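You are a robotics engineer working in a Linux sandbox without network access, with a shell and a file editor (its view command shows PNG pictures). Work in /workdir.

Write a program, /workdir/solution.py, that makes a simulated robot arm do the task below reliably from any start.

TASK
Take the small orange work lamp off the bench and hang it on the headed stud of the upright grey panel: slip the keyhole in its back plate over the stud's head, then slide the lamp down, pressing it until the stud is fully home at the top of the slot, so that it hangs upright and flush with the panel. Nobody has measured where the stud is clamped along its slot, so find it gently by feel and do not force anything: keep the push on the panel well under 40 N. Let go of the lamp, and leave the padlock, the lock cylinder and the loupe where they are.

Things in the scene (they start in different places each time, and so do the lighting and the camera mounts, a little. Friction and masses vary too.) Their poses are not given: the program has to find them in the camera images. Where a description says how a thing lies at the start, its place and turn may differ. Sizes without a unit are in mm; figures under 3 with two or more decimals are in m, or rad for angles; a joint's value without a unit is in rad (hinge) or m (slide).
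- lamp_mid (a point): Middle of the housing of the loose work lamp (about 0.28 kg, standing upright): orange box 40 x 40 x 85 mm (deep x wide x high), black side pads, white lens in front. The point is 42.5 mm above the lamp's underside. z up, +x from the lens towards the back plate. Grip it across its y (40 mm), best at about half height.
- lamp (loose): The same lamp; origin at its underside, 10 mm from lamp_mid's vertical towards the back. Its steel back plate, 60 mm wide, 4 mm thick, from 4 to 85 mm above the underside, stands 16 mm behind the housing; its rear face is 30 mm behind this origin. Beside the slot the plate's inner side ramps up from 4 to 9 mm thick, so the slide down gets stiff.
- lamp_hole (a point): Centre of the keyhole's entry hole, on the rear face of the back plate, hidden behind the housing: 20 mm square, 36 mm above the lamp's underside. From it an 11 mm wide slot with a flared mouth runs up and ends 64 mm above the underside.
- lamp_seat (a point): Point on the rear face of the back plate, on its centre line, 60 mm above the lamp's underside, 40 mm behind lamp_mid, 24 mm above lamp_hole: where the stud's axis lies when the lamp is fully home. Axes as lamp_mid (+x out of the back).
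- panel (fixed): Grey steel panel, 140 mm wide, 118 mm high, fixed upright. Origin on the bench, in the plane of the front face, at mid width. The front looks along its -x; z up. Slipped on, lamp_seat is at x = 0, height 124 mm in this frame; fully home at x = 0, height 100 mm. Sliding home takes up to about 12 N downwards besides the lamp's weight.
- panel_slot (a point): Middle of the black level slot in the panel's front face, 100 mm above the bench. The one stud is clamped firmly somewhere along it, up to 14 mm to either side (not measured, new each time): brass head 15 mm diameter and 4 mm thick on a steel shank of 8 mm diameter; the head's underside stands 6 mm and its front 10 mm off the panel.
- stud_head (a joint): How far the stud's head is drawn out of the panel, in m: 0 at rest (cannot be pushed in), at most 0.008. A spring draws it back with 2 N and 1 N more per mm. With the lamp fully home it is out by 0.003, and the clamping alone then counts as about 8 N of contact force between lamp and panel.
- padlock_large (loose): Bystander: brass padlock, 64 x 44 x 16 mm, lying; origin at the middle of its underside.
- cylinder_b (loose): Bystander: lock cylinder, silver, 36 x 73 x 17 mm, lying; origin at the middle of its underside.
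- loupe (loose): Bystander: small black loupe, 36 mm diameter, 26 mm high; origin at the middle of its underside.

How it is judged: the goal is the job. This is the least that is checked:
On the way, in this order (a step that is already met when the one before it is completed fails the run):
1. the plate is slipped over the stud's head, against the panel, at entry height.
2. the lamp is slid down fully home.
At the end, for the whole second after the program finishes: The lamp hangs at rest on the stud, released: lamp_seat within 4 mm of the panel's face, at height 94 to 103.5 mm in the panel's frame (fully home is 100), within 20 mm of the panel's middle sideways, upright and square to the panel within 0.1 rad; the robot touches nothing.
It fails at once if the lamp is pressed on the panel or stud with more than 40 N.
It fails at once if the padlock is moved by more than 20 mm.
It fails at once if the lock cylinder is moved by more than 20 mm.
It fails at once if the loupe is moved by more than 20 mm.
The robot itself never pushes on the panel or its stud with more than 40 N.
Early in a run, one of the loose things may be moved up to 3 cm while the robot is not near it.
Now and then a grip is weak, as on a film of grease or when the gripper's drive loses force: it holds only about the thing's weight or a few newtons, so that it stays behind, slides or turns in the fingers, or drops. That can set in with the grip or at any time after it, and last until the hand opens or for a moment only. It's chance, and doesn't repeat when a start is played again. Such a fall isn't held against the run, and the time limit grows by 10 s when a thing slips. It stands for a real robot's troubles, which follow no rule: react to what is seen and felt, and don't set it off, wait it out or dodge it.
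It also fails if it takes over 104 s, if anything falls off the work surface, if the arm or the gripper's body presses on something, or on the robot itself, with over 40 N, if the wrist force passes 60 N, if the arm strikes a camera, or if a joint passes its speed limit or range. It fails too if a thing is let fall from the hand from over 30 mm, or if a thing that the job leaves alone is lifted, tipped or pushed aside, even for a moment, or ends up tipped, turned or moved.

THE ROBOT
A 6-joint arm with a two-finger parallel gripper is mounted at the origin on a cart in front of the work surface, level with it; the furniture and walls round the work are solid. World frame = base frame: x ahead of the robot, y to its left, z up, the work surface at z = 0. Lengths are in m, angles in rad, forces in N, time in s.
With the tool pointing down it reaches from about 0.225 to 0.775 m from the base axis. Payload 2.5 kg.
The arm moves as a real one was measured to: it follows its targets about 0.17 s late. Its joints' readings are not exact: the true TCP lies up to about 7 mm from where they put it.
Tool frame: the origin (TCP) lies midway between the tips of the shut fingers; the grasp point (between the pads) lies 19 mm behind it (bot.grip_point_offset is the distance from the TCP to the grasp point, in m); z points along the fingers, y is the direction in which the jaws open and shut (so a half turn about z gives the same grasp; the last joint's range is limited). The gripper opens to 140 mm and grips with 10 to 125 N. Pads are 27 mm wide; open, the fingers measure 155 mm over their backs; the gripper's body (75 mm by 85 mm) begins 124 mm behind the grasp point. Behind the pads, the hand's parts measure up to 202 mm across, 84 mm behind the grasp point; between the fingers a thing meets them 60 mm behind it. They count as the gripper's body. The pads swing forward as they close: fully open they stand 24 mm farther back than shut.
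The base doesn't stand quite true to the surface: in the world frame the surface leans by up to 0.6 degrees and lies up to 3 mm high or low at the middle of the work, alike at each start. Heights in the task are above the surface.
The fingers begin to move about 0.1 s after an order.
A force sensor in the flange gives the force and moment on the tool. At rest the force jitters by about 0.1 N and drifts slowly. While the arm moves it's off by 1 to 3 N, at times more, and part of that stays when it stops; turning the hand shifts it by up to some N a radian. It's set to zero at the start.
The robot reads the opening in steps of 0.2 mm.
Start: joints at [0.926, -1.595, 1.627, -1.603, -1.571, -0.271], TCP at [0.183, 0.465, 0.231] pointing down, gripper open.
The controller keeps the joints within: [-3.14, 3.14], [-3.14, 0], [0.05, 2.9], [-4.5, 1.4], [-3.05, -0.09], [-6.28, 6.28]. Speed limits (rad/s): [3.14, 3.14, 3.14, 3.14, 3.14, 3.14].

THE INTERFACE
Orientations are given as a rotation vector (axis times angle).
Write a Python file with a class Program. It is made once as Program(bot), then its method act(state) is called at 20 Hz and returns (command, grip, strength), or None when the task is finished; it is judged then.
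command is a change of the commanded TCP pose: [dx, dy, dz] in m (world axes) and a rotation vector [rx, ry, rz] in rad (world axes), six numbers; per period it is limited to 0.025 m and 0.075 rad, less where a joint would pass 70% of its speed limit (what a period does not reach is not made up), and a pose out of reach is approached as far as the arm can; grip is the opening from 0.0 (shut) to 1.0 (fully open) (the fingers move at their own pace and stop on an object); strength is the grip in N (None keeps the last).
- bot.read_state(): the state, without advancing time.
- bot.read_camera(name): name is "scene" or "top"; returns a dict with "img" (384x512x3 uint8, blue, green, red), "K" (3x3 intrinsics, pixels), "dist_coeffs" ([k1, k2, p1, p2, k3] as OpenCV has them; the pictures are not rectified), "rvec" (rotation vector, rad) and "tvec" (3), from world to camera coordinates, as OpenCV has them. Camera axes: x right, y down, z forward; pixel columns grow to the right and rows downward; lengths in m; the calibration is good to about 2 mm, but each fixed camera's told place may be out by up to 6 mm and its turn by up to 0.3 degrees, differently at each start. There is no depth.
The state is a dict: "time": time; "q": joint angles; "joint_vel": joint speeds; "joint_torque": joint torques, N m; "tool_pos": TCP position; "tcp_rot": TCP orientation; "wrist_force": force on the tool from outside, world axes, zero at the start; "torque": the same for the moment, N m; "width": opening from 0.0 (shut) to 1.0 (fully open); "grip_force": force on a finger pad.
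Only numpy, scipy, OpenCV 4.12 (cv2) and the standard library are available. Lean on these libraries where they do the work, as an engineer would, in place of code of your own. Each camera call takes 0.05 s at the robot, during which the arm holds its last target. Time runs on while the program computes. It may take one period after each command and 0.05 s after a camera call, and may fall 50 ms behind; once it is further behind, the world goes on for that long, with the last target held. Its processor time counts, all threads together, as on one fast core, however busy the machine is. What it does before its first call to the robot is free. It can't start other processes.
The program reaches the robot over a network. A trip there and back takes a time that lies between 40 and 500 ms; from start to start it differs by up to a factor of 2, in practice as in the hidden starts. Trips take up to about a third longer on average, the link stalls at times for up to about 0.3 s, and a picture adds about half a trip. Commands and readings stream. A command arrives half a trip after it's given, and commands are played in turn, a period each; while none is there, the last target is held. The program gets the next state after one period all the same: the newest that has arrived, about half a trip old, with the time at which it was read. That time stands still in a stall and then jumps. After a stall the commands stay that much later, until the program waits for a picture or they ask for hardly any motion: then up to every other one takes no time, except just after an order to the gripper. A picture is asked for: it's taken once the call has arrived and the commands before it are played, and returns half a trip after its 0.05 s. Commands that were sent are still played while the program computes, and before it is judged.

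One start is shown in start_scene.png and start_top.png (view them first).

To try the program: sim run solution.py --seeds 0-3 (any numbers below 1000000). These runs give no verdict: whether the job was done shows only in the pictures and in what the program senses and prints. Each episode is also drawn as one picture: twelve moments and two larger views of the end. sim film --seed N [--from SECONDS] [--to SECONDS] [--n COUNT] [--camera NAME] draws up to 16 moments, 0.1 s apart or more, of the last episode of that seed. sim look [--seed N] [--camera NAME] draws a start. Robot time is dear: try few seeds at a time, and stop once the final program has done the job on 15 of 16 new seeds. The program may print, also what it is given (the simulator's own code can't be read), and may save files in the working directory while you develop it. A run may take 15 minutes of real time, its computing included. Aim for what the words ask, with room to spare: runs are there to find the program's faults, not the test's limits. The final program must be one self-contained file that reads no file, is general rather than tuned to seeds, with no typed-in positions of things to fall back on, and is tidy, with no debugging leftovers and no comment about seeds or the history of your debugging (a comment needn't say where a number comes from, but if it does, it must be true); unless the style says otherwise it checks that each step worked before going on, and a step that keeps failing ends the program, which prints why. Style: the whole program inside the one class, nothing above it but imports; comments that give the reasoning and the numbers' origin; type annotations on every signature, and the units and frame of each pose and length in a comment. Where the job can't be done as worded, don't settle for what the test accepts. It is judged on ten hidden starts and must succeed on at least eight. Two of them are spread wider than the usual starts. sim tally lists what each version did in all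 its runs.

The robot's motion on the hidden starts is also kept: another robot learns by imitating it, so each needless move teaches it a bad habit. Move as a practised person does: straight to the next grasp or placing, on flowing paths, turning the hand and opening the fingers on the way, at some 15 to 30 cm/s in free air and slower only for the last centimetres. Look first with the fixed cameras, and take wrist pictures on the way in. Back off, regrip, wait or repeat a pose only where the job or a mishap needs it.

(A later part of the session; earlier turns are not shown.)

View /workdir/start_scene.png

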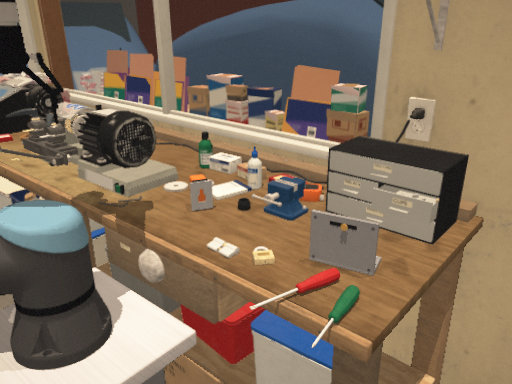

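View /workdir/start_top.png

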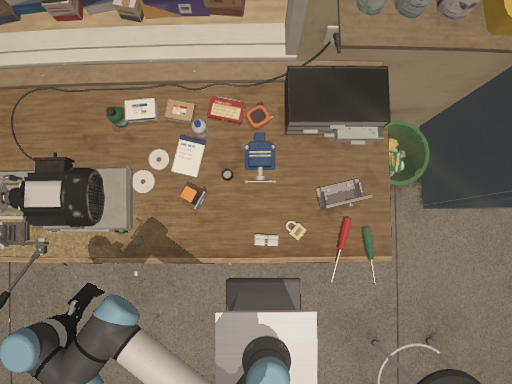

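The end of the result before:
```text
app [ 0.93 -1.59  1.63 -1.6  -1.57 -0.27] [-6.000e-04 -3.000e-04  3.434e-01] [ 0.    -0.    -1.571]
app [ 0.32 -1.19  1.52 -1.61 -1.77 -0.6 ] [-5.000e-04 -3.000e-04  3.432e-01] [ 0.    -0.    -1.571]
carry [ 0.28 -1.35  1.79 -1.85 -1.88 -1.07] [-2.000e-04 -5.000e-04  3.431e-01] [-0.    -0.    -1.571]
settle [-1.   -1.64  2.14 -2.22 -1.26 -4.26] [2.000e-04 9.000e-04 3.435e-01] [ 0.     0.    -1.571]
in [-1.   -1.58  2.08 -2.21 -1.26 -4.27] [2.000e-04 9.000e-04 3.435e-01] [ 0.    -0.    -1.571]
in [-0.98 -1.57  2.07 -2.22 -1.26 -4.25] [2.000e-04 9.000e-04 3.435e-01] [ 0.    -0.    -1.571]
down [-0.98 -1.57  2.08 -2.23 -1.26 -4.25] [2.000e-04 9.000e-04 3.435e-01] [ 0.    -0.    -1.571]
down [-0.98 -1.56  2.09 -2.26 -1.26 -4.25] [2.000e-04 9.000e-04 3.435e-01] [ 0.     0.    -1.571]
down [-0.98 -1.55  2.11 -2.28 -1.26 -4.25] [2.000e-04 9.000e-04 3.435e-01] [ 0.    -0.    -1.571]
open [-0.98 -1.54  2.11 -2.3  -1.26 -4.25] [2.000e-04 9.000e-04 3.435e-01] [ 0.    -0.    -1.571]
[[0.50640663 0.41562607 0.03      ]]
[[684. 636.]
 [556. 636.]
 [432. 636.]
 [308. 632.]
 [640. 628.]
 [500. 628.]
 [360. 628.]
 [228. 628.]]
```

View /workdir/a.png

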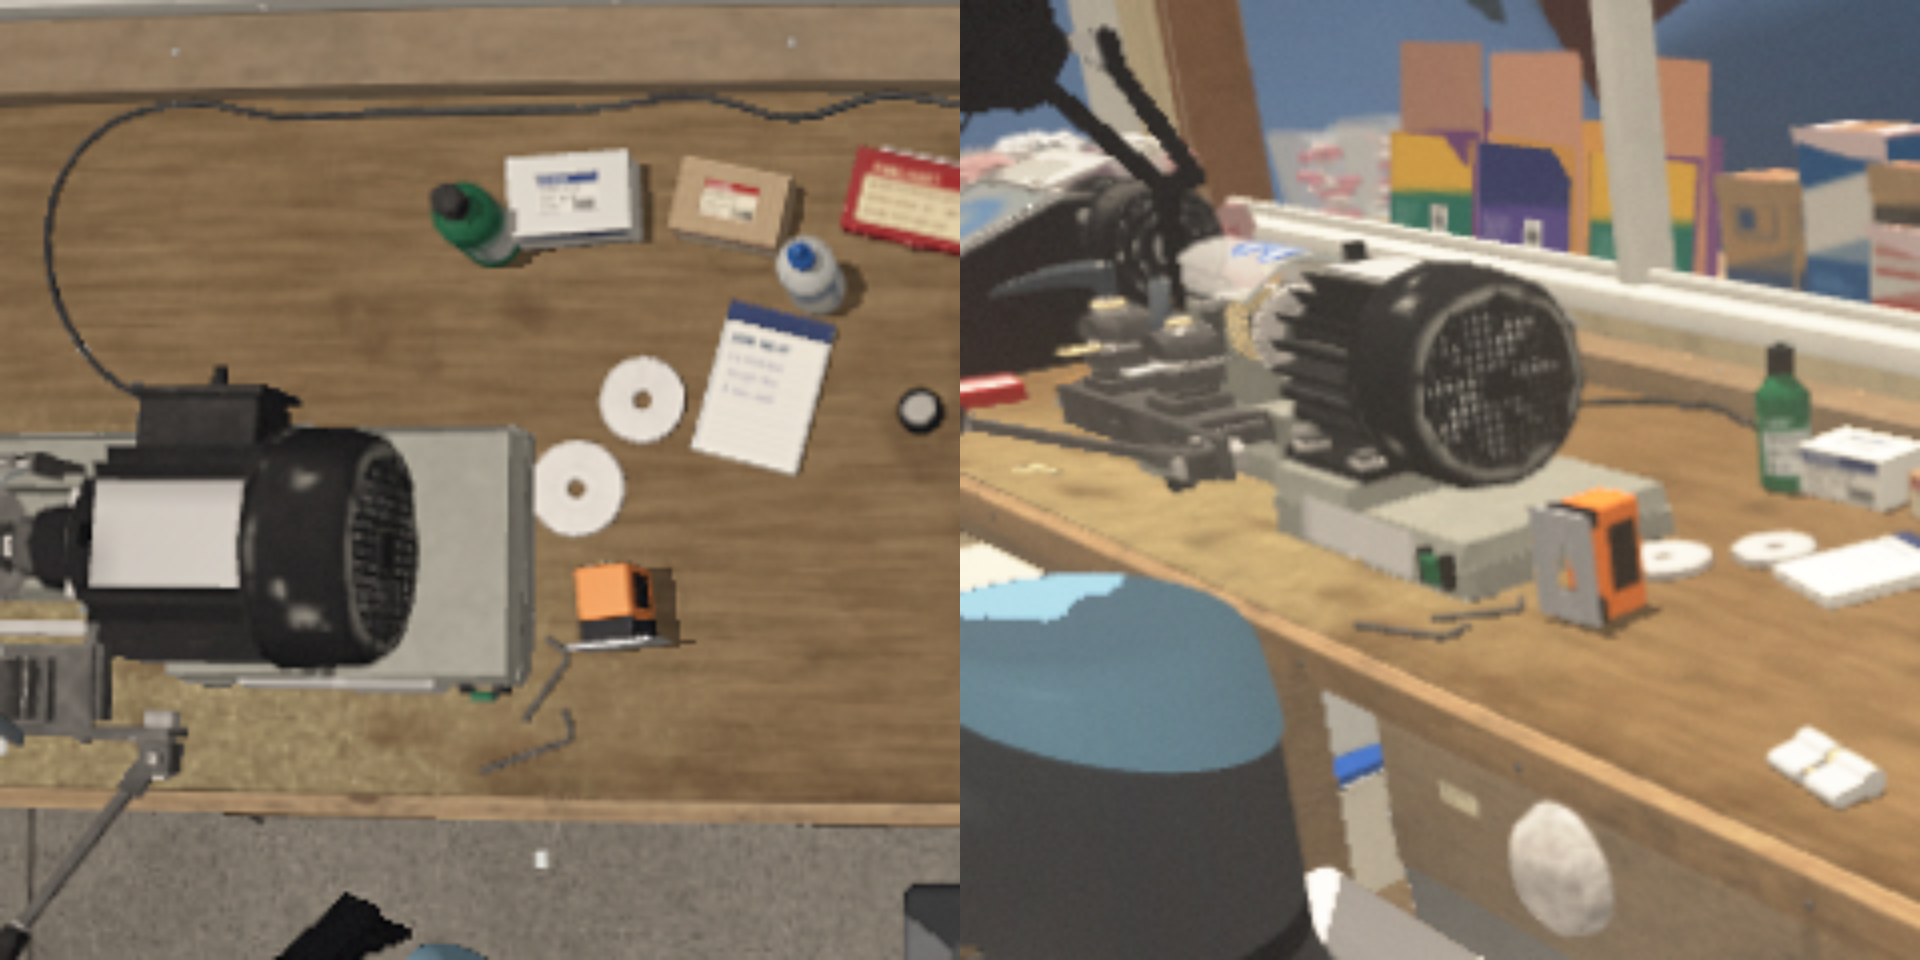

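```bash
cd /workdir; cat > solution.py <<'E'
from collections.abc import Callable, Generator, Sequence
from typing import Any

import cv2
import numpy as np
from scipy.interpolate import BPoly
from scipy.spatial.transform import Rotation


class Program:
    """Hangs the work lamp on the panel's stud.

    Lamp and panel are located by fitting rendered box models to both cameras. The hand leans
    towards the lens, so both cameras also see the lamp when it is held in front of the stud; that
    picture cancels the errors of the arm and of the camera mounts. The rest is done by feel.

    Lengths are in m, angles in rad, forces in N, unless stated. A pose is a 4x4 matrix in the
    world frame, unless stated. The other frames:
      lamp: origin on the underside below lamp_mid, x from the lens to the back plate, z up.
      stud: origin where the stud's axis meets the panel's face, x into the panel, z up.
    """

    Order = tuple[np.ndarray, float, float]  # what act() returns
    Steps = Generator[Order, None, Any]  # a part of the job: yields one order per period
    Camera = dict[str, Any]  # a picture with its calibration
    Model = dict[str, np.ndarray]  # flat, coloured faces in the thing's own frame
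    Face = tuple[float, np.ndarray, np.ndarray, str]  # drawing layer (x), corners, normal, material

    PERIOD = 0.05  # s
    HOLE = np.array([0.040, 0.0, 0.036])  # lamp frame: lamp_hole, from the task
    HOME = -0.024  # stud frame: the hole's height when the lamp is fully home, from the task
    GRASP = np.array([0.0, 0.0, 0.046])  # lamp frame: grasp point, at about half height
    LEAN = np.radians(20)  # of the hand: enough to uncover the lamp for the top camera
    HOVER = 0.085  # back along the fingers from a grasp: the tips clear the lamp's top by 20 mm
    STAND_OFF = 0.026  # plate to panel for the picture: the 10 mm stud, plus arm and camera errors
    JAW = 0.140  # full opening
    OPEN = 0.078  # opening round the 40 mm housing: 19 mm a side for arm and camera errors
    STRENGTH = 80.0  # holds the 0.5 N m that pressing down 40 mm from the grasp point makes
    GIVE = 0.0001  # m/N: the TCP's give along x for a push along x or z, measured at the panel
    # Standard Denavit-Hartenberg (d, a, alpha) of a UR5e, with the tool's length in the last d.
    # They reproduce the reported TCP within 1 mm, and serve only to pace and check moves.
    LINKS = ((0.1625, 0, np.pi / 2), (0, -0.425, 0), (0, -0.3922, 0),
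             (0.1333, 0, np.pi / 2), (0.0997, 0, -np.pi / 2), (0.3434, 0, 0))
    JOINT_RANGE = np.array([[-3.14, -3.14, 0.05, -4.5, -3.05, -6.28], [3.14, 0, 2.9, 1.4, -0.09, 6.28]])
    # Typical blue, green, red in the pictures; the fine fit finds each face's actual colour.
    COLOURS = {"orange": (40, 110, 225), "black": (45, 42, 45), "steel": (135, 135, 138),
               "lens": (150, 185, 195), "brass": (60, 150, 205), "screw": (70, 70, 70),
               "bench": (75, 110, 145)}

    def __init__(self, bot: Any) -> None:
        cv2.setNumThreads(1)
        self.bot = bot
        self.lamp_model = self._lamp_model()
        self.state: dict[str, Any] = {}
        self.target = np.eye(4)  # commanded TCP pose
        self.opening = self.JAW  # commanded opening
        self.stud = np.eye(4)  # pose of the stud frame
        self.panel_shifts = np.zeros((2, 2))  # px: make the top and scene cameras agree at the panel
        self.zero_tcp = np.zeros(3)  # world: reported TCP position with the hole at the stud's origin
        self.zero_force = np.zeros(3)  # world: force reading with the lamp held free
        self.script = self._job()

    def act(self, state: dict[str, Any]) -> Order | None:
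        self.state = state
        try:
            return next(self.script, None)
        except RuntimeError as reason:
            print(f"Stopped: {reason}.")
            return None

    # ------------------------------------------------------------------ the job

    def _job(self) -> Steps:
        start = self.target = self._tcp()
        cameras = self._look("top", "scene")
        self._find_panel(cameras)
        for _ in range(4):
            lamp, shifts = self._find_lamp(cameras)
            grip = yield from self._pick(lamp, shifts[1])
            if grip is not None and (yield from self._carry(grip)) and (yield from self._hang(grip)):
                print("The lamp hangs fully home.")
                return
            # The start pose is known to leave both cameras a clear view of the bench.
            self.opening = self.OPEN
            above = self._raised(self.target, max(0.0, start[2, 3] - self.target[2, 3]))
            yield from self._move([above, above, start])
            cameras = self._look("top", "scene")
        raise RuntimeError("the lamp was lost four times")

    def _pick(self, lamp: np.ndarray, scene_shift: np.ndarray) -> Steps:
        """Grips the standing lamp; returns the TCP's pose in the lamp frame, or None."""
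        grip = self._choose_grip(lamp)
        self.opening = self.OPEN
        hover = self._backed(lamp @ grip, self.HOVER)
        yield from self._move([self._backed(hover, 0.07), hover])
        # The lamp may have been moved since the first pictures. The arm now hides it from above.
        lamp = self._recheck_lamp(lamp, scene_shift)
        if lamp is None:
            print("The lamp is no longer where it stood.")
            return None
        yield from self._move([self._backed(lamp @ grip, 0.7 * self.HOVER), lamp @ grip], speed=0.15)
        return grip if (yield from self._close()) else None

    def _choose_grip(self, lamp: np.ndarray) -> np.ndarray:
        """Of the two equal grips (TCP in the lamp frame), the nearer one that the wrist can carry through."""
        grip = self._pose(self.GRASP, (0, np.pi - self.LEAN, 0)) @ self._pose((0, 0, self.bot.grip_point_offset))
        grips = [grip, grip @ self._pose(turn=(0, 0, np.pi))]
        grips.sort(key=lambda g: self._angle(self.target, lamp @ g))
        for grip in grips:
            joints = self._joints_along(self._path(self.target, [lamp @ grip]), self.state["q"])
            joints = self._joints_along(self._path(lamp @ grip, [self._before_stud() @ grip]), joints[-1])
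            if abs(joints[:, 5]).max() < self.JOINT_RANGE[1, 5] - 0.3:
                break
        return grip

    def _carry(self, grip: np.ndarray) -> Steps:
        """Lifts the lamp and swings it, upright, to the front of the stud; False if it is lost."""
        lift, goal = self._raised(self.target, 0.10), self._before_stud() @ grip
        # Come in from only as far in front as it takes to clear the panel's end. The plate's corners
        # sweep 50 mm about the lamp's axis and the end is at most 84 mm from the stud.
        for front in np.arange(0.02, 0.25, 0.02):
            via = [lift, lift, self._pose(self.stud[:3, :3] @ (-front, 0, 0.015)) @ goal, goal]
            x, y, _ = (np.linalg.inv(self.stud) @ self._path(self.target, via) @ np.linalg.inv(grip))[:, :3, 3].T
            if np.hypot(np.minimum(x, 0), np.maximum(abs(y) - 0.084, 0)).min() > 0.065:
                break
        yield from self._move(via, go_on=self._holding)
        if not self._holding():
            print("The lamp slipped out of the fingers.")
        return self._holding()

    def _hang(self, grip: np.ndarray) -> Steps:
        """From the front of the stud until the lamp hangs released; False if it has to be fetched again."""
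        for _ in range(5):
            yield from self._settle()
            lamp = self._see_lamp_at_panel(self.target @ np.linalg.inv(grip))
            if lamp is None:
                raise RuntimeError("the lamp cannot be made out at the panel")
            grip = np.linalg.inv(lamp) @ self.target
            if not self._on_stud(lamp):
                if not self._holding():
                    return False
                if not (yield from self._slip_on(lamp)):
                    print("The keyhole did not go over the stud.")
                    yield from self._move([self._pose(-self.STAND_OFF * self.stud[:3, 0]) @ self.target], speed=0.05)
                    continue
            else:
                self._zero(lamp)
            felt_home = yield from self._slide_home()
            lamp = self._tcp() @ np.linalg.inv(grip)
            yield from self._release()
            yield from self._move([self._backed(self.target, self.HOVER)], speed=0.15)
            lamp = self._see_lamp_at_panel(lamp)
            if lamp is None or not self._on_stud(lamp):
                return False
            if self._is_home(lamp):
                return True
            print("The lamp is not fully home; gripping it again.", felt_home)
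            grip = self._choose_grip(lamp)
            yield from self._move([lamp @ grip], speed=0.12)
            yield from self._close()
        raise RuntimeError("the lamp would not go home on the stud")

    def _slip_on(self, lamp: np.ndarray) -> Steps:
        """Lines the hole up with the stud and feels its way in; True once the plate is on the panel."""
        # 3 mm short of the head's front, which stands 10 mm off the panel.
        lined_up = self.stud @ self._pose((-0.013, 0, 0) - self.HOLE)
        self._zero(lamp)
        yield from self._move([lined_up @ np.linalg.inv(lamp) @ self.target], speed=0.05, ease=0.3)
        self.zero_tcp = self.target[:3, 3] + 0.013 * self.stud[:3, 0]
        aim = np.array([-0.013, 0.0, 0.0])  # stud frame: where the hole is sent
        head = None  # stud frame: x at which the plate met the head
        wound = 0.0  # angle covered on the search spiral
        for _ in range(500):
            hole, force = self._feel()
            touching = force[0] < -2.0 and hole[0] > -0.0135
            if touching and hole[0] > -0.004:
                yield self._send_hole(np.r_[hole[0] + 2 * self.GIVE, aim[1:]])
                return True
            if hole[0] > 0.004 or wound > 6 * np.pi or not self._holding() or np.linalg.norm(force) > 25:
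                break
            if touching and head is None:
                head = hole[0]
            if head is not None and hole[0] < head + 0.0015:
                aim[0] = hole[0] + self.GIVE * (4.0 - force[2])
                if force[0] < -1.5:
                    radius = 0.003 * wound / (2 * np.pi)
                    wound += 0.005 * self.PERIOD / max(radius, 0.001)
                    aim[1:] = radius * np.cos(wound), radius * np.sin(wound)
                else:
                    aim[1:] = hole[1:]
            else:
                speed = np.interp(aim[0], (-0.008, -0.006, -0.003, -0.001), (0.004, 0.007, 0.007, 0.002))
                aim[0] = min(aim[0] + speed * self.PERIOD, hole[0] + 0.0035)
                aim[1:] += self._yield(force[1:])
            yield self._send_hole(aim)
        return False

    def _slide_home(self) -> Steps:
        """Slides the lamp down until the end of the slot is felt; False if it is not."""
        aim = self.stud[:3, :3].T @ (self.target[:3, 3] - self.zero_tcp)  # stud frame
        face = aim[0]
        drag = 0.0
        home = False
        for tick in range(400):
            hole, force = self._feel()
            if hole[2] > self.HOME + 0.002:
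                drag += 0.2 * (force[2] - drag)
            stop = min(max(drag + 6.0, 9.0), 20.0)
            home = hole[2] < self.HOME + 0.002 and force[2] > stop
            if home or force[2] > 20 or np.linalg.norm(force) > 28 or hole[2] < self.HOME - 0.004:
                break
            if tick > 8:
                face += np.clip(force[0] + 1.5, -5, 5) * 0.8 * self.GIVE * self.PERIOD
            beyond = max(0.0, self.HOME - 2 * self.GIVE * drag - aim[2])
            push = min(max(force[2], drag + beyond / (3 * self.GIVE)), stop + 3)
            speed = np.interp(aim[2] + 2 * self.GIVE * drag, (self.HOME + 0.001, self.HOME + 0.004), (0.0018, 0.007))
            aim[0] = face - 0.9 * self.GIVE * push
            aim[1] += self._yield(force[1])
            aim[2] = max(aim[2] - speed * self.PERIOD, hole[2] - 0.004 - 2 * self.GIVE * max(drag, 0))
            yield self._send_hole(aim)
        # Take the load off before the fingers open.
        yield self._send_hole(hole)
        return home

    def _zero(self, lamp: np.ndarray) -> None:
        self.zero_tcp = self.target[:3, 3] - self.stud[:3, :3] @ self._hole(lamp)
        self.zero_force = self.state["wrist_force"]

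    def _feel(self) -> tuple[np.ndarray, np.ndarray]:
        """The hole's position and the force on the lamp, both in the stud frame."""
        to_stud = self.stud[:3, :3].T
        return to_stud @ (self.state["tool_pos"] - self.zero_tcp), to_stud @ (self.state["wrist_force"] - self.zero_force)

    def _yield(self, force: np.ndarray) -> np.ndarray:
        return (force - np.clip(force, -1.5, 1.5)) * 1.5 * self.GIVE * self.PERIOD

    def _send_hole(self, aim: np.ndarray) -> Order:
        pose = self.target.copy()
        pose[:3, 3] = self.zero_tcp + self.stud[:3, :3] @ aim
        return self._send(pose)

    def _before_stud(self) -> np.ndarray:
        return self.stud @ self._pose((-self.STAND_OFF, 0, 0) - self.HOLE)

    def _hole(self, lamp: np.ndarray) -> np.ndarray:
        return (np.linalg.inv(self.stud) @ lamp @ self._pose(self.HOLE))[:3, 3]

    def _on_stud(self, lamp: np.ndarray) -> bool:
        x, y, z = self._hole(lamp)
        return bool(x > -0.006 and abs(y) < 0.008 and self.HOME - 0.004 < z < 0.005)

    def _is_home(self, lamp: np.ndarray) -> bool:
        x, _, z = self._hole(lamp)
        return bool(x > -0.0025 and z < self.HOME + 0.0018 and self._angle(self.stud, lamp) < 0.07)

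    # ------------------------------------------------------------------ hand and arm

    def _close(self) -> Steps:
        self.opening = 0.0
        last = np.inf
        for _ in range(40):
            yield self._send(self.target)
            width = self.state["width"] * self.JAW
            if width < 0.01 or self.state["grip_force"] > 0.6 * self.STRENGTH and abs(width - last) < 0.0005:
                break
            last = width
        return self._holding()

    def _holding(self) -> bool:
        return abs(self.state["width"] * self.JAW - 0.040) < 0.005

    def _release(self) -> Steps:
        for _ in range(2):
            yield self._send(self.target)
        self.opening = self.OPEN
        for _ in range(40):
            yield self._send(self.target)
            if self.state["width"] * self.JAW > 0.045:
                return
        raise RuntimeError("the fingers do not open")

    def _settle(self) -> Steps:
        """Waits until the arm has caught up, then takes its reported pose as the target."""
        until = self.state["time"] + 0.2
        for _ in range(40):
            yield self._send(self.target)
            if self.state["time"] > until and abs(self.state["joint_vel"]).max() < 0.03:
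                break

    def _move(self, via: Sequence[np.ndarray], speed: float = 0.28, ease: float = 0.55,
              go_on: Callable[[], bool] = lambda: True) -> Steps:
        path = self._path(self.target, via)
        joints = self._joints_along(path, self.state["q"])
        turns = Rotation.from_matrix(path[:, :3, :3])
        times = np.max([np.linalg.norm(np.diff(path[:, :3, 3], axis=0), axis=1) / speed,
                        (turns[1:] * turns[:-1].inv()).magnitude() / 1.3,
                        abs(np.diff(joints, axis=0)).max(axis=1) / 1.8], axis=0)
        times = np.r_[0, np.cumsum(times + 1e-6)]
        window = np.hanning(round(ease / self.PERIOD) + 2)
        ticks = np.arange(-len(window), times[-1] / self.PERIOD + len(window)) * self.PERIOD
        progress = np.interp(ticks, times, np.linspace(0, 1, len(path)))
        progress = np.convolve(progress, window / window.sum(), "valid")
        for pose in self._path(self.target, via, np.r_[progress[(progress > 0) & (progress < 1 - 1e-9)], 1]):
            if not go_on():
                return
            yield self._send(pose)

    def _path(self, start: np.ndarray, via: Sequence[np.ndarray], progress: np.ndarray | None = None) -> np.ndarray:
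        knots = np.array([start, *via])
        turns = Rotation.from_matrix(knots[:, :3, :3] @ start[:3, :3].T).as_rotvec()
        curve = BPoly(np.c_[knots[:, :3, 3], turns][:, None], (0, 1))
        points = curve(np.linspace(0, 1, 40) if progress is None else progress)
        path = np.tile(np.eye(4), (len(points), 1, 1))
        path[:, :3, 3] = points[:, :3]
        path[:, :3, :3] = Rotation.from_rotvec(points[:, 3:]).as_matrix() @ start[:3, :3]
        return path

    def _joints_along(self, path: np.ndarray, q: np.ndarray) -> np.ndarray:
        joints = []
        for pose in (path[0], *path):
            frames = [np.diag([-1.0, -1, 1, 1])]
            for angle, (d, a, alpha) in zip(q, self.LINKS):
                c, s, ca, sa = np.cos(angle), np.sin(angle), np.cos(alpha), np.sin(alpha)
                frames.append(frames[-1] @ [[c, -s * ca, s * sa, a * c], [s, c * ca, -c * sa, a * s], [0, sa, ca, d], [0, 0, 0, 1]])
            frames = np.array(frames)
            tcp = frames[6] @ [[0, 1, 0, 0], [-1, 0, 0, 0], [0, 0, 1, 0], [0, 0, 0, 1]]
            axes = frames[:6, :3, 2]
            jacobian = np.c_[np.cross(axes, tcp[:3, 3] - frames[:6, :3, 3]), axes].T
            q = q + np.linalg.solve(jacobian, self._difference(tcp, pose))
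            joints.append(q)
        return np.array(joints[1:])

    def _send(self, pose: np.ndarray) -> Order:
        command = self._difference(self.target, pose)
        self.target = pose
        return command, self.opening / self.JAW, self.STRENGTH

    def _tcp(self) -> np.ndarray:
        return self._pose(self.state["tool_pos"], self.state["tcp_rot"])

    @staticmethod
    def _pose(place: Sequence[float] = (0, 0, 0), turn: Sequence[float] = (0, 0, 0)) -> np.ndarray:
        pose = np.eye(4)
        pose[:3, :3] = cv2.Rodrigues(np.array(turn, float))[0]
        pose[:3, 3] = place
        return pose

    @staticmethod
    def _difference(a: np.ndarray, b: np.ndarray) -> np.ndarray:
        return np.r_[b[:3, 3] - a[:3, 3], Rotation.from_matrix(b[:3, :3] @ a[:3, :3].T).as_rotvec()]

    def _angle(self, a: np.ndarray, b: np.ndarray) -> float:
        return float(np.linalg.norm(self._difference(a, b)[3:]))

    def _raised(self, pose: np.ndarray, height: float) -> np.ndarray:
        return self._pose((0, 0, height)) @ pose

    def _backed(self, tcp: np.ndarray, distance: float) -> np.ndarray:
        return tcp @ self._pose((0, 0, -distance))

    # ------------------------------------------------------------------ finding things

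    def _find_panel(self, cameras: Sequence[Camera]) -> None:
        scene = cameras[1]
        warmth = self._features(scene["img"])[..., 0]
        ring = cv2.circle(np.zeros((17, 17), np.float32), (8, 8), 7, 1, 2)
        brass = cv2.blur(warmth, (5, 5)) - 2 * cv2.filter2D(abs(warmth), -1, ring / ring.sum())
        guesses = [self._pose(head, (0, 0, yaw)) @ self._pose((0.010, 0, -0.100))
                   for head in self._spots(scene, brass, 0.100, 3) for yaw in np.radians(np.arange(-48, 49, 8))]
        score, panel, shifts = self._best_match(self._panel_model(0.0), guesses, cameras, (9, 9))
        print('panel', score)
        if score < 0.45:
            raise RuntimeError("the panel was not found")
        pixel = self._project(scene, panel, np.array([[-0.010, 0, 0.100]]))[0]
        side = (self._on_level(scene, pixel - shifts[1], 0.100) - panel[:3, 3]) @ panel[:3, 1]
        panel, side, self.panel_shifts, misfit = self._fit(
            self._panel_model, panel, side, cameras, shifts, (0.02, 0.02, 0.003, 0, 0, 0.3, 0.01, 2), 12)
        print(panel[:3,3], side, misfit)
        self.stud = panel @ self._pose((0, side, 0.100))

    def _find_lamp(self, cameras: Sequence[Camera]) -> tuple[np.ndarray, np.ndarray]:
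        top = cameras[0]
        orange = cv2.blur(top["img"][..., 2] - top["img"][..., 0], (11, 11))
        guesses = [self._pose((x, y, 0), (0, 0, yaw))
                   for x, y, _ in self._spots(top, orange, 0.085, 3) for yaw in np.radians(np.arange(0, 360, 15))]
        score, lamp, shifts = self._best_match(self.lamp_model, guesses, cameras, (3, 6))
        if score < 0.55:
            raise RuntimeError("the lamp was not found")
        lamp, _, shifts, misfit = self._fit(
            lambda _: self.lamp_model, lamp, 0, cameras, shifts, (0.02, 0.02, 0.003, 0, 0, 0.3, 0, 2), 8)
        print('lamp', score, lamp[:3,3], misfit)
        return lamp, shifts

    def _recheck_lamp(self, lamp: np.ndarray, shift: np.ndarray) -> np.ndarray | None:
        cameras = self._look("scene")
        cameras[0]["centre"] += shift
        guesses = [lamp @ self._pose(turn=(0, 0, yaw)) for yaw in np.radians(np.arange(-30, 31, 15))]
        score, seen, shifts = self._best_match(self.lamp_model, guesses, cameras, (20,))
        seen, _, _, misfit = self._fit(
            lambda _: self.lamp_model, seen, 0, cameras, shifts, (0.05, 0.05, 0, 0, 0, 0.3, 0, 0.01), 8)
        print('recheck', score, misfit, self._difference(lamp, seen).round(4))
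        if score < 0.5:
            return None
        moved = np.linalg.norm(seen[:3, 3] - lamp[:3, 3]) > 0.004 or self._angle(lamp, seen) > 0.1
        return seen if moved else lamp

    def _see_lamp_at_panel(self, expected: np.ndarray) -> np.ndarray | None:
        cameras = self._look("scene", "top")[::-1]
        self.target = self._tcp()
        for camera, shift in zip(cameras, self.panel_shifts):
            camera["centre"] += shift
        guesses = [expected @ self._pose(self.GRASP, (0, pitch, 0)) @ self._pose(-self.GRASP)
                   for pitch in np.radians(np.arange(-40, 41, 10))]
        score, lamp, shifts = self._best_match(self.lamp_model, guesses, cameras, (10, 18))
        lamp, _, _, misfit = self._fit(
            lambda _: self.lamp_model, lamp, 0, cameras, shifts, (0.05, 0.05, 0.05, 0.01, 0.2, 0.01, 0, 0.01), 12)
        print('at panel', round(score,2), round(misfit,2), (self._hole(lamp)*1000).round(1), Rotation.from_matrix(self.stud[:3,:3].T@lamp[:3,:3]).as_rotvec(True).round(1))
        return lamp if score > 0.3 else None

    def _look(self, *names: str) -> list[Camera]:
        cameras = []
        for name in names:
            camera = self.bot.read_camera(name)
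            view = self._pose(camera["tvec"], camera["rvec"])
            image = camera["img"].astype(np.float32)
            cameras.append({"img": image, "view": view, "eye": np.linalg.inv(view)[:3, 3], "K": camera["K"],
                            "dist": camera["dist_coeffs"], "centre": camera["K"][:2, 2].copy()})
        self.state = self.bot.read_state()
        return cameras

    def _spots(self, camera: Camera, response: np.ndarray, height: float, count: int) -> list[np.ndarray]:
        spots = []
        for _ in range(count):
            pixel = cv2.minMaxLoc(response)[3]
            cv2.circle(response, pixel, 12, float(response.min()), -1)
            spot = self._on_level(camera, pixel, height)
            if spot[0] > 0 and 0.225 < np.hypot(*spot[:2]) < 0.775:
                spots.append(spot)
        return spots

    @staticmethod
    def _on_level(camera: Camera, pixel: Sequence[float], height: float) -> np.ndarray:
        ray = np.r_[cv2.undistortPoints(np.array([[pixel]], float), camera["K"], camera["dist"]).ravel(), 1]
        ray = ray @ camera["view"][:3, :3]
        return camera["eye"] + ray * (height - camera["eye"][2]) / ray[2]

    @staticmethod
    def _project(camera: Camera, pose: np.ndarray, points: np.ndarray) -> np.ndarray:
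        view = camera["view"] @ pose
        pixels = cv2.projectPoints(points @ view[:3, :3].T + view[:3, 3], np.zeros(3), np.zeros(3), camera["K"], camera["dist"])[0]
        return pixels[:, 0] - camera["K"][:2, 2] + camera["centre"]

    @staticmethod
    def _features(image: np.ndarray) -> np.ndarray:
        blue, green, red = cv2.split(image)
        total = blue + green + red + 40
        return cv2.merge([3 * (red - blue) / total, 0.35 * np.log(total)])

    def _best_match(self, model: Model, guesses: Sequence[np.ndarray], cameras: Sequence[Camera],
                    reach: Sequence[int]) -> tuple[float, np.ndarray, np.ndarray]:
        best = (-1.0, np.eye(4), np.zeros((len(cameras), 2)))
        features = [self._features(camera["img"]) for camera in cameras]
        for pose in guesses:
            scores, shifts = [], []
            for camera, seen, radius in zip(cameras, features, reach):
                window = self._window(model, pose, camera, 2)
                x0, y0, x1, y1 = window + (-radius, -radius, radius, radius)
                if x0 < 0 or y0 < 0 or x1 > seen.shape[1] or y1 > seen.shape[0]:
                    break
                drawn = self._paint(self._draw(model, pose, camera, window, 2), model["colours"], np.float32(self.COLOURS["bench"]), 2)
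                _, score, _, place = cv2.minMaxLoc(cv2.matchTemplate(seen[y0:y1, x0:x1], self._features(drawn), cv2.TM_CCOEFF_NORMED))
                scores.append(score)
                shifts.append(np.subtract(place, radius))
            if len(scores) == len(cameras) and np.mean(scores) > best[0]:
                best = (float(np.mean(scores)), pose, np.array(shifts, float))
        return best

    def _fit(self, make: Callable[[float], Model], pose: np.ndarray, side: float, cameras: Sequence[Camera],
             shifts: np.ndarray, spread: Sequence[float], rounds: int) -> tuple[np.ndarray, float, np.ndarray, float]:
        spread = np.r_[spread[:7], np.full(shifts.size, spread[7])]
        steps = np.r_[[0.001] * 3, [0.025] * 3, 0.001, np.full(shifts.size, 0.4)]
        x = np.r_[np.zeros(7), shifts.ravel()]
        free = np.flatnonzero(spread)
        for count in range(rounds):
            coarse = count < 3
            blur, outlier, margin = (1.2, 28.0, 5) if coarse else (0.6, 14.0, 3)
            normal, gradient, misfits = np.diag(spread[free] ** -2.0), -x[free] / spread[free] ** 2, []
            for k, camera in enumerate(cameras):
                own = slice(7 + 2 * k, 9 + 2 * k)

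                def placed(v: np.ndarray) -> tuple[Program.Model, np.ndarray, Program.Camera]:
                    return make(side + v[6]), pose @ self._pose(v[:3], v[3:6]), {**camera, "centre": camera["centre"] + v[own]}

                def smooth(image: np.ndarray) -> np.ndarray:
                    return cv2.GaussianBlur(image, (0, 0), blur).reshape(image.shape[0] * image.shape[1], -1)

                model = make(side + x[6])
                window = self._window(*placed(x), 5)
                image = camera["img"][window[1]:window[3], window[0]:window[2]]
                height, width = image.shape[:2]
                faces = self._draw(*placed(x), window, 4)
                kinds = len(model["colours"]) + 1
                pixel = np.arange(height * 4)[:, None] // 4 * width + np.arange(width * 4) // 4
                cover = np.bincount((pixel * kinds + faces).ravel(), minlength=height * width * kinds)
                cover = cover.reshape(height, width, kinds).astype(np.float32) / 16
                clear = cv2.erode(np.float32(cover[..., 0] == 1), cv2.getStructuringElement(cv2.MORPH_CROSS, (margin, margin)))[..., None]
                behind = cv2.GaussianBlur(image * clear, (0, 0), 1.3) / (cv2.GaussianBlur(clear, (0, 0), 1.3)[..., None] + 1e-9)
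                behind = np.where(clear > 0, image, behind)
                shown = np.flatnonzero(cover[..., 1:].any(axis=(0, 1)))
                shares, wanted = smooth(cover[..., shown + 1]), smooth(image - behind * cover[..., :1])
                colours, weight = model["colours"].copy(), np.ones(height * width)
                for _ in range(3):
                    weighted = shares.T * weight
                    colours[shown] = np.linalg.solve(weighted @ shares + 0.1 * np.eye(len(shown)),
                                                     weighted @ wanted + 0.1 * model["colours"][shown]).clip(0, 255)
                    residual = wanted - shares @ colours[shown]
                    weight = 1 / (1 + (residual ** 2).mean(axis=1) / outlier ** 2)
                jacobian = np.zeros((len(free), residual.size))
                for row, i in enumerate(free):
                    if i < 7 or own.start <= i < own.stop:
                        step = np.eye(len(x))[i] * steps[i]
                        plus, minus = (self._paint(self._draw(*placed(v), window, 4), colours, behind, 4) for v in (x + step, x - step))
                        jacobian[row] = smooth(plus - minus).ravel() / (2 * steps[i])
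                weighted = jacobian * np.repeat(weight, 3) / 80.0 ** 2
                normal += weighted @ jacobian.T
                gradient += weighted @ residual.ravel()
                misfits.append(1 - weight[cover[..., 0].ravel() < 1].mean())
            x[free] += 1.5 * np.linalg.solve(normal, gradient) if count else np.linalg.solve(normal, gradient)
        return pose @ self._pose(x[:3], x[3:6]), side + x[6], x[7:].reshape(-1, 2), float(np.mean(misfits))

    def _window(self, model: Model, pose: np.ndarray, camera: Camera, margin: int) -> np.ndarray:
        pixels = self._project(camera, pose, model["corners"])
        window = np.r_[pixels.min(axis=0) - margin, pixels.max(axis=0) + margin + 2].astype(int)
        return window.clip(0, camera["img"].shape[1::-1] * 2)

    def _draw(self, model: Model, pose: np.ndarray, camera: Camera, window: np.ndarray, zoom: int) -> np.ndarray:
        pixels = (self._project(camera, pose, model["corners"]) - window[:2] + 0.5) * zoom - 0.5
        pixels = np.round(pixels * 16).astype(np.int32)
        eye = (camera["eye"] - pose[:3, 3]) @ pose[:3, :3]
        first = model["first"]
        facing = ((eye - model["corners"][first[:-1]]) * model["normals"]).sum(axis=1) > 0
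        faces = np.zeros((window[2:] - window[:2])[::-1] * zoom, np.uint8)
        order = np.argsort(-abs(eye[0] - model["layers"]), kind="stable")
        for i in order[facing[order]].tolist():
            cv2.fillConvexPoly(faces, pixels[first[i]:first[i + 1]], i + 1, shift=4)
        return faces

    @staticmethod
    def _paint(faces: np.ndarray, colours: np.ndarray, behind: np.ndarray, zoom: int) -> np.ndarray:
        table = np.zeros((len(colours) + 1, 4), np.uint8)
        table[1:, :3], table[1:, 3] = colours, 255
        image = cv2.resize(table.take(faces, axis=0), None, fx=1 / zoom, fy=1 / zoom, interpolation=cv2.INTER_AREA).astype(np.float32)
        return image[..., :3] + (1 - image[..., 3:] / 255) * behind

    # ------------------------------------------------------------------ models

    def _lamp_model(self) -> Model:
        box, disc = self._box, self._disc
        faces = box(0, (-19, 19), (-19, 19), (1.5, 84.5), "orange")
        faces += box(0, (-12.5, 12.5), (-20.3, 20.3), (21, 71), "black")[2:4]
        faces += box(-21, (-21.8, -20), (-15.7, 15.7), (26, 77), "black") + disc(-21, 0, 14, 5.3, "black")
        faces += box(-21.5, (-21.8, -20), (-13.4, 13.4), (28.3, 75.3), "lens")[:1]
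        for y in (-6, 6):
            for z in (35, 46, 57, 68):
                faces += disc(-21.8, y, z, 3.4, "brass")
        faces += box(28, (20, 36), (-20, 20), (0, 18), "black") + box(28, (20, 36), (-20, 20), (74, 84), "black")
        faces += box(38, (36.3, 39.8), (-29.6, 29.6), (4, 85), "steel")
        faces += box(38, (36, 40), (-10, 10), (28, 48), "orange")[1:2] + box(38, (36, 40), (-5, 5), (48, 64), "orange")[1:2]
        return self._model(faces)

    def _panel_model(self, side: float) -> Model:
        box, disc = self._box, self._disc
        faces = box(4, (0, 9), (-69.7, 69.7), (0, 117.8), "steel") + box(4, (0, 1), (-28, 28), (96, 104), "black")[:1]
        faces += box(30, (9, 69), (-69.7, 69.7), (0, 8.5), "steel")
        for sign in (-1, 1):
            faces += box(30, (9, 55), (55 * sign - 3, 55 * sign + 3), (8.5, 66), "steel")
            faces += disc(-0.5, 60.5 * sign, 11.5, 3.5, "screw") + disc(-0.5, 60.5 * sign, 106.5, 3.5, "screw")
        y = side * 1000
        faces += box(-3, (-6, 0), (y - 3.5, y + 3.5), (96.5, 103.5), "steel")
        for wide, high in ((7, 3), (3, 7), (5.3, 5.3)):
            faces += box(-8, (-10, -6), (y - wide, y + wide), (100 - high, 100 + high), "brass")
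        return self._model(faces + disc(-10, y, 100, 7, "brass"))

    @staticmethod
    def _box(layer: float, x: Sequence[float], y: Sequence[float], z: Sequence[float], material: str) -> list[Face]:
        corners = np.array([(a, b, c) for a in x for b in y for c in z])
        quads = corners[[[0, 1, 3, 2], [4, 5, 7, 6], [0, 1, 5, 4], [2, 3, 7, 6], [0, 2, 6, 4], [1, 3, 7, 5]]]
        normals = np.array([(-1, 0, 0), (1, 0, 0), (0, -1, 0), (0, 1, 0), (0, 0, -1), (0, 0, 1)])
        return [(layer, quad, normal, material) for quad, normal in zip(quads, normals)]

    @staticmethod
    def _disc(x: float, y: float, z: float, radius: float, material: str) -> list[Face]:
        angles = np.arange(12) * np.pi / 6
        corners = np.c_[np.full(12, x), y + radius * np.cos(angles), z + radius * np.sin(angles)]
        return [(x, corners, np.array([-1, 0, 0]), material)]

    def _model(self, faces: Sequence[Face]) -> Model:
        layers, corners, normals, materials = zip(*faces)
        return {"layers": np.array(layers) / 1000, "corners": np.vstack(corners) / 1000, "normals": np.array(normals),
                "first": np.cumsum([0, *map(len, corners)]), "colours": np.array([self.COLOURS[m] for m in materials], float)}
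E
cat > dev_tail.py <<'E'

import pickle,sys
Base=Program
class Rec:
    def __init__(s,bot,pics): s.b=bot;s.pics=pics;s.grip_point_offset=bot.grip_point_offset
    def read_state(s): return s.b.read_state()
    def read_camera(s,n):
        c=s.b.read_camera(n);s.pics.append((n,c,s.b.read_state()));return c
class Program(Base):
    def __init__(s,bot):
        s.pics=[];s.log=[];Base.__init__(s,Rec(bot,s.pics))
    def act(s,st):
        o=Base.act(s,st);g=s.script;names=[]
        while g is not None and hasattr(g,'gi_frame') and g.gi_frame: names.append(g.gi_code.co_name);g=g.gi_yieldfrom
        s.log.append(('/'.join(n[1:] for n in names[1:]),st,s.target.copy(),s._feel(),s.stud[:3,:3].T@(s.target[:3,3]-s.zero_tcp)))
        if o is None:
            k=round(abs(s.stud[1,3])*1e5);pickle.dump((s.log,s.pics,s.stud,s.panel_shifts),open(f'/workdir/logs/{k}.pkl','wb'))
            T={}
            for a,b in zip(s.log,s.log[1:]):T[a[0]]=T.get(a[0],0)+b[1]['time']-a[1]['time']
            print('log',k,{a:round(b,1) for a,b in T.items()})
            for ph in('slip_on','slide_home','release'):
                L=[l for l in s.log if l[0].endswith(ph)]
                if L: F=np.array([l[3][1] for l in L]);print(ph,'min',F.min(0).round(1),'max',F.max(0).round(1),'end',(L[-1][3][0]*1000).round(1))
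        return o
E
mkdir -p logs; cat > dev.sh <<'E'
cat solution.py dev_tail.py $2 > dev.py; sim run dev.py --seeds $1
E
cat > lg.py <<'E'
import pickle,sys,numpy as np
np.set_printoptions(suppress=True,linewidth=200)
log=pickle.load(open(f'logs/{sys.argv[1]}.pkl','rb'))[0]
for i,(ph,st,T,(h,f),a) in enumerate(log):
    if any(k in ph for k in sys.argv[2].split(',')) and i%int(sys.argv[3])==0: print(ph,'%.2f'%st['time'],(a*1000).round(1),(h*1000).round(1),f.round(1),round(st['width']*140,1),round(st['grip_force']),st['tool_pos'].round(3))
E
sh dev.sh 0-3
```

```text
seed 0: ran (22.96 s, 1.05 s of it while the program computed)
  peaks (forces smoothed over 0.04 s; joint_speed as a share of its limit): {'wrist_N': 10.2, 'joint_speed': 0.61}
  printed:
    panel 0.7495903372764587
    [ 0.569542   -0.20280063  0.00102942] 0.009176430220579882 0.10734747915796577
    lamp 0.696088045835495 [0.47933969 0.34594589 0.00156205] 0.12128827865454467
    recheck 0.7396455407142639 0.09822948987714597 [0.0001 0.0001 0.     0.     0.     0.0015]
    at panel 0.58 0.29 [-24.7   1.   -1.9] [0.3 1.3 0.2]
    at panel 0.73 0.17 [ -0.3   0.1 -24.1] [ 0.3 -0.7  0.3]
    The lamp hangs fully home.
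    log 19391 {'pick/move': 4.5, 'pick/close': 0.5, 'carry/move': 3.0, 'hang/settle': 0.4, 'hang/slip_on/move': 1.3, 'hang/slip_on': 4.5, 'hang/slide_home': 5.2, 'hang/release': 0.4, 'hang/move': 1.1}
    slip_on min [-2.  -0.5 -0.9] max [0.9 0.6 0.2] end [-0.6 -0.  -0.1]
    slide_home min [-6.2 -0.6 -0.3] max [1.9 0.5 9.3] end [ -0.4  -0.1 -24.7]
    release min [-5.3  0.2  2.4] max [ 0.5  1.3 11.4] end [ -0.3  -0.1 -24.5]
seed 1: ran (22.27 s, 1.14 s of it while the program computed)
  peaks (forces smoothed over 0.04 s; joint_speed as a share of its limit): {'wrist_N': 8.41, 'joint_speed': 0.6}
  printed:
    panel 0.7935164868831635
    [ 0.50985851 -0.25783451 -0.00191761] -0.005699627648605134 0.11657875743214036
    lamp 0.7984313070774078 [0.47572627 0.21560377 0.00078585] 0.09394831427185141
    recheck 0.8553582429885864 0.12576119199882907 [-0.0001 -0.      0.      0.      0.      0.001 ]
    at panel 0.57 0.3 [-20.6   4.9  -2.8] [ 0.3 -0.1  0.5]
    at panel 0.74 0.14 [  0.1  -0.7 -24. ] [ 0.5 -1.5  0.2]
    The lamp hangs fully home.
    log 26340 {'pick/move': 4.7, 'pick/close': 0.5, 'carry/move': 2.8, 'hang/settle': 0.4, 'hang/slip_on/move': 1.3, 'hang/slip_on': 3.9, 'hang/slide_home': 5.0, 'hang/release': 0.4, 'hang/move': 1.1}
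    slip_on min [-2.1 -0.9 -0.6] max [0.5 0.2 0.8] end [-0.6 -0.  -0.1]
    slide_home min [-6.1 -1.4  0.1] max [-0.1  1.8  9.5] end [ -0.9  -0.3 -24.6]
    release min [-3.4 -0.1  2.1] max [ 0.3  2.8 10.4] end [ -0.9  -0.3 -24.4]
seed 2: ran (22.82 s, 1.04 s of it while the program computed)
  peaks (forces smoothed over 0.04 s; joint_speed as a share of its limit): {'wrist_N': 9.33, 'joint_speed': 0.61}
  printed:
    panel 0.6964564621448517
    [ 0.5476706  -0.1440372  -0.00066573] 0.0026764642721159777 0.15350732728172312
    lamp 0.7746364176273346 [ 4.90134846e-01  2.07946440e-01 -2.25906412e-04] 0.12066502628905851
    recheck 0.8246779441833496 0.1784202146462165 [0.0138 0.0097 0.     0.     0.     0.0133]
    at panel 0.54 0.3 [-26.4   7.4  -2.4] [0.4 1.  0.2]
    at panel 0.7 0.19 [ -0.2   0.2 -24.1] [ 0.4 -0.8  0.4]
    The lamp hangs fully home.
    log 14142 {'pick/move': 4.6, 'pick/close': 0.5, 'carry/move': 2.6, 'hang/settle': 0.4, 'hang/slip_on/move': 1.3, 'hang/slip_on': 4.2, 'hang/slide_home': 5.3, 'hang/release': 0.6, 'hang/move': 1.1}
    slip_on min [-2.9 -0.2 -0.7] max [0.9 0.7 0.6] end [-0.3 -0.  -0.1]
    slide_home min [-6.8 -1.1 -0.2] max [1.4 1.  9.3] end [ -0.3  -0.2 -24.9]
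    release min [-6.5 -0.   2.8] max [-0.3  2.2 11.1] end [ -0.2  -0.2 -24.7]
seed 3: ran (24.04 s, 1.05 s of it while the program computed)
  peaks (forces smoothed over 0.04 s; joint_speed as a share of its limit): {'wrist_N': 9.05, 'joint_speed': 0.6}
  printed:
    panel 0.7270423173904419
    [ 0.54934521 -0.26738794 -0.00060166] -0.011043688697831424 0.10331259004376003
    lamp 0.7884253859519958 [0.45931243 0.27972083 0.00068483] 0.1585471672018321
    recheck 0.8181933164596558 0.148056732699562 [ 0.0197 -0.0095  0.      0.      0.      0.0097]
    at panel 0.56 0.35 [-31.7   6.4  -2.5] [ 0.7  0.8 -0.2]
    at panel 0.73 0.19 [  0.1  -0.7 -23.9] [ 0.6 -1.5  0.2]
    The lamp hangs fully home.
    log 27842 {'pick/move': 4.5, 'pick/close': 0.5, 'carry/move': 3.0, 'hang/settle': 0.4, 'hang/slip_on/move': 1.5, 'hang/slip_on': 5.0, 'hang/slide_home': 5.3, 'hang/release': 0.4, 'hang/move': 1.1}
    slip_on min [-2.2 -1.  -0.4] max [1.  0.2 0.4] end [-0.7 -0.  -0.1]
    slide_home min [-6.6 -1.7  0.2] max [0.9 1.3 9.5] end [ -0.8  -0.3 -25. ]
    release min [-4.5  1.3  4.9] max [-3.4  1.8 11.5] end [ -0.7  -0.2 -24.9]
seed 0 drawn, picture: /workdir/pics/film_22_0.png
seed 1 drawn, picture: /workdir/pics/film_22_1.png
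seed 2 drawn, picture: /workdir/pics/film_22_2.png
seed 3 drawn, picture: /workdir/pics/film_22_3.png
4 run
```

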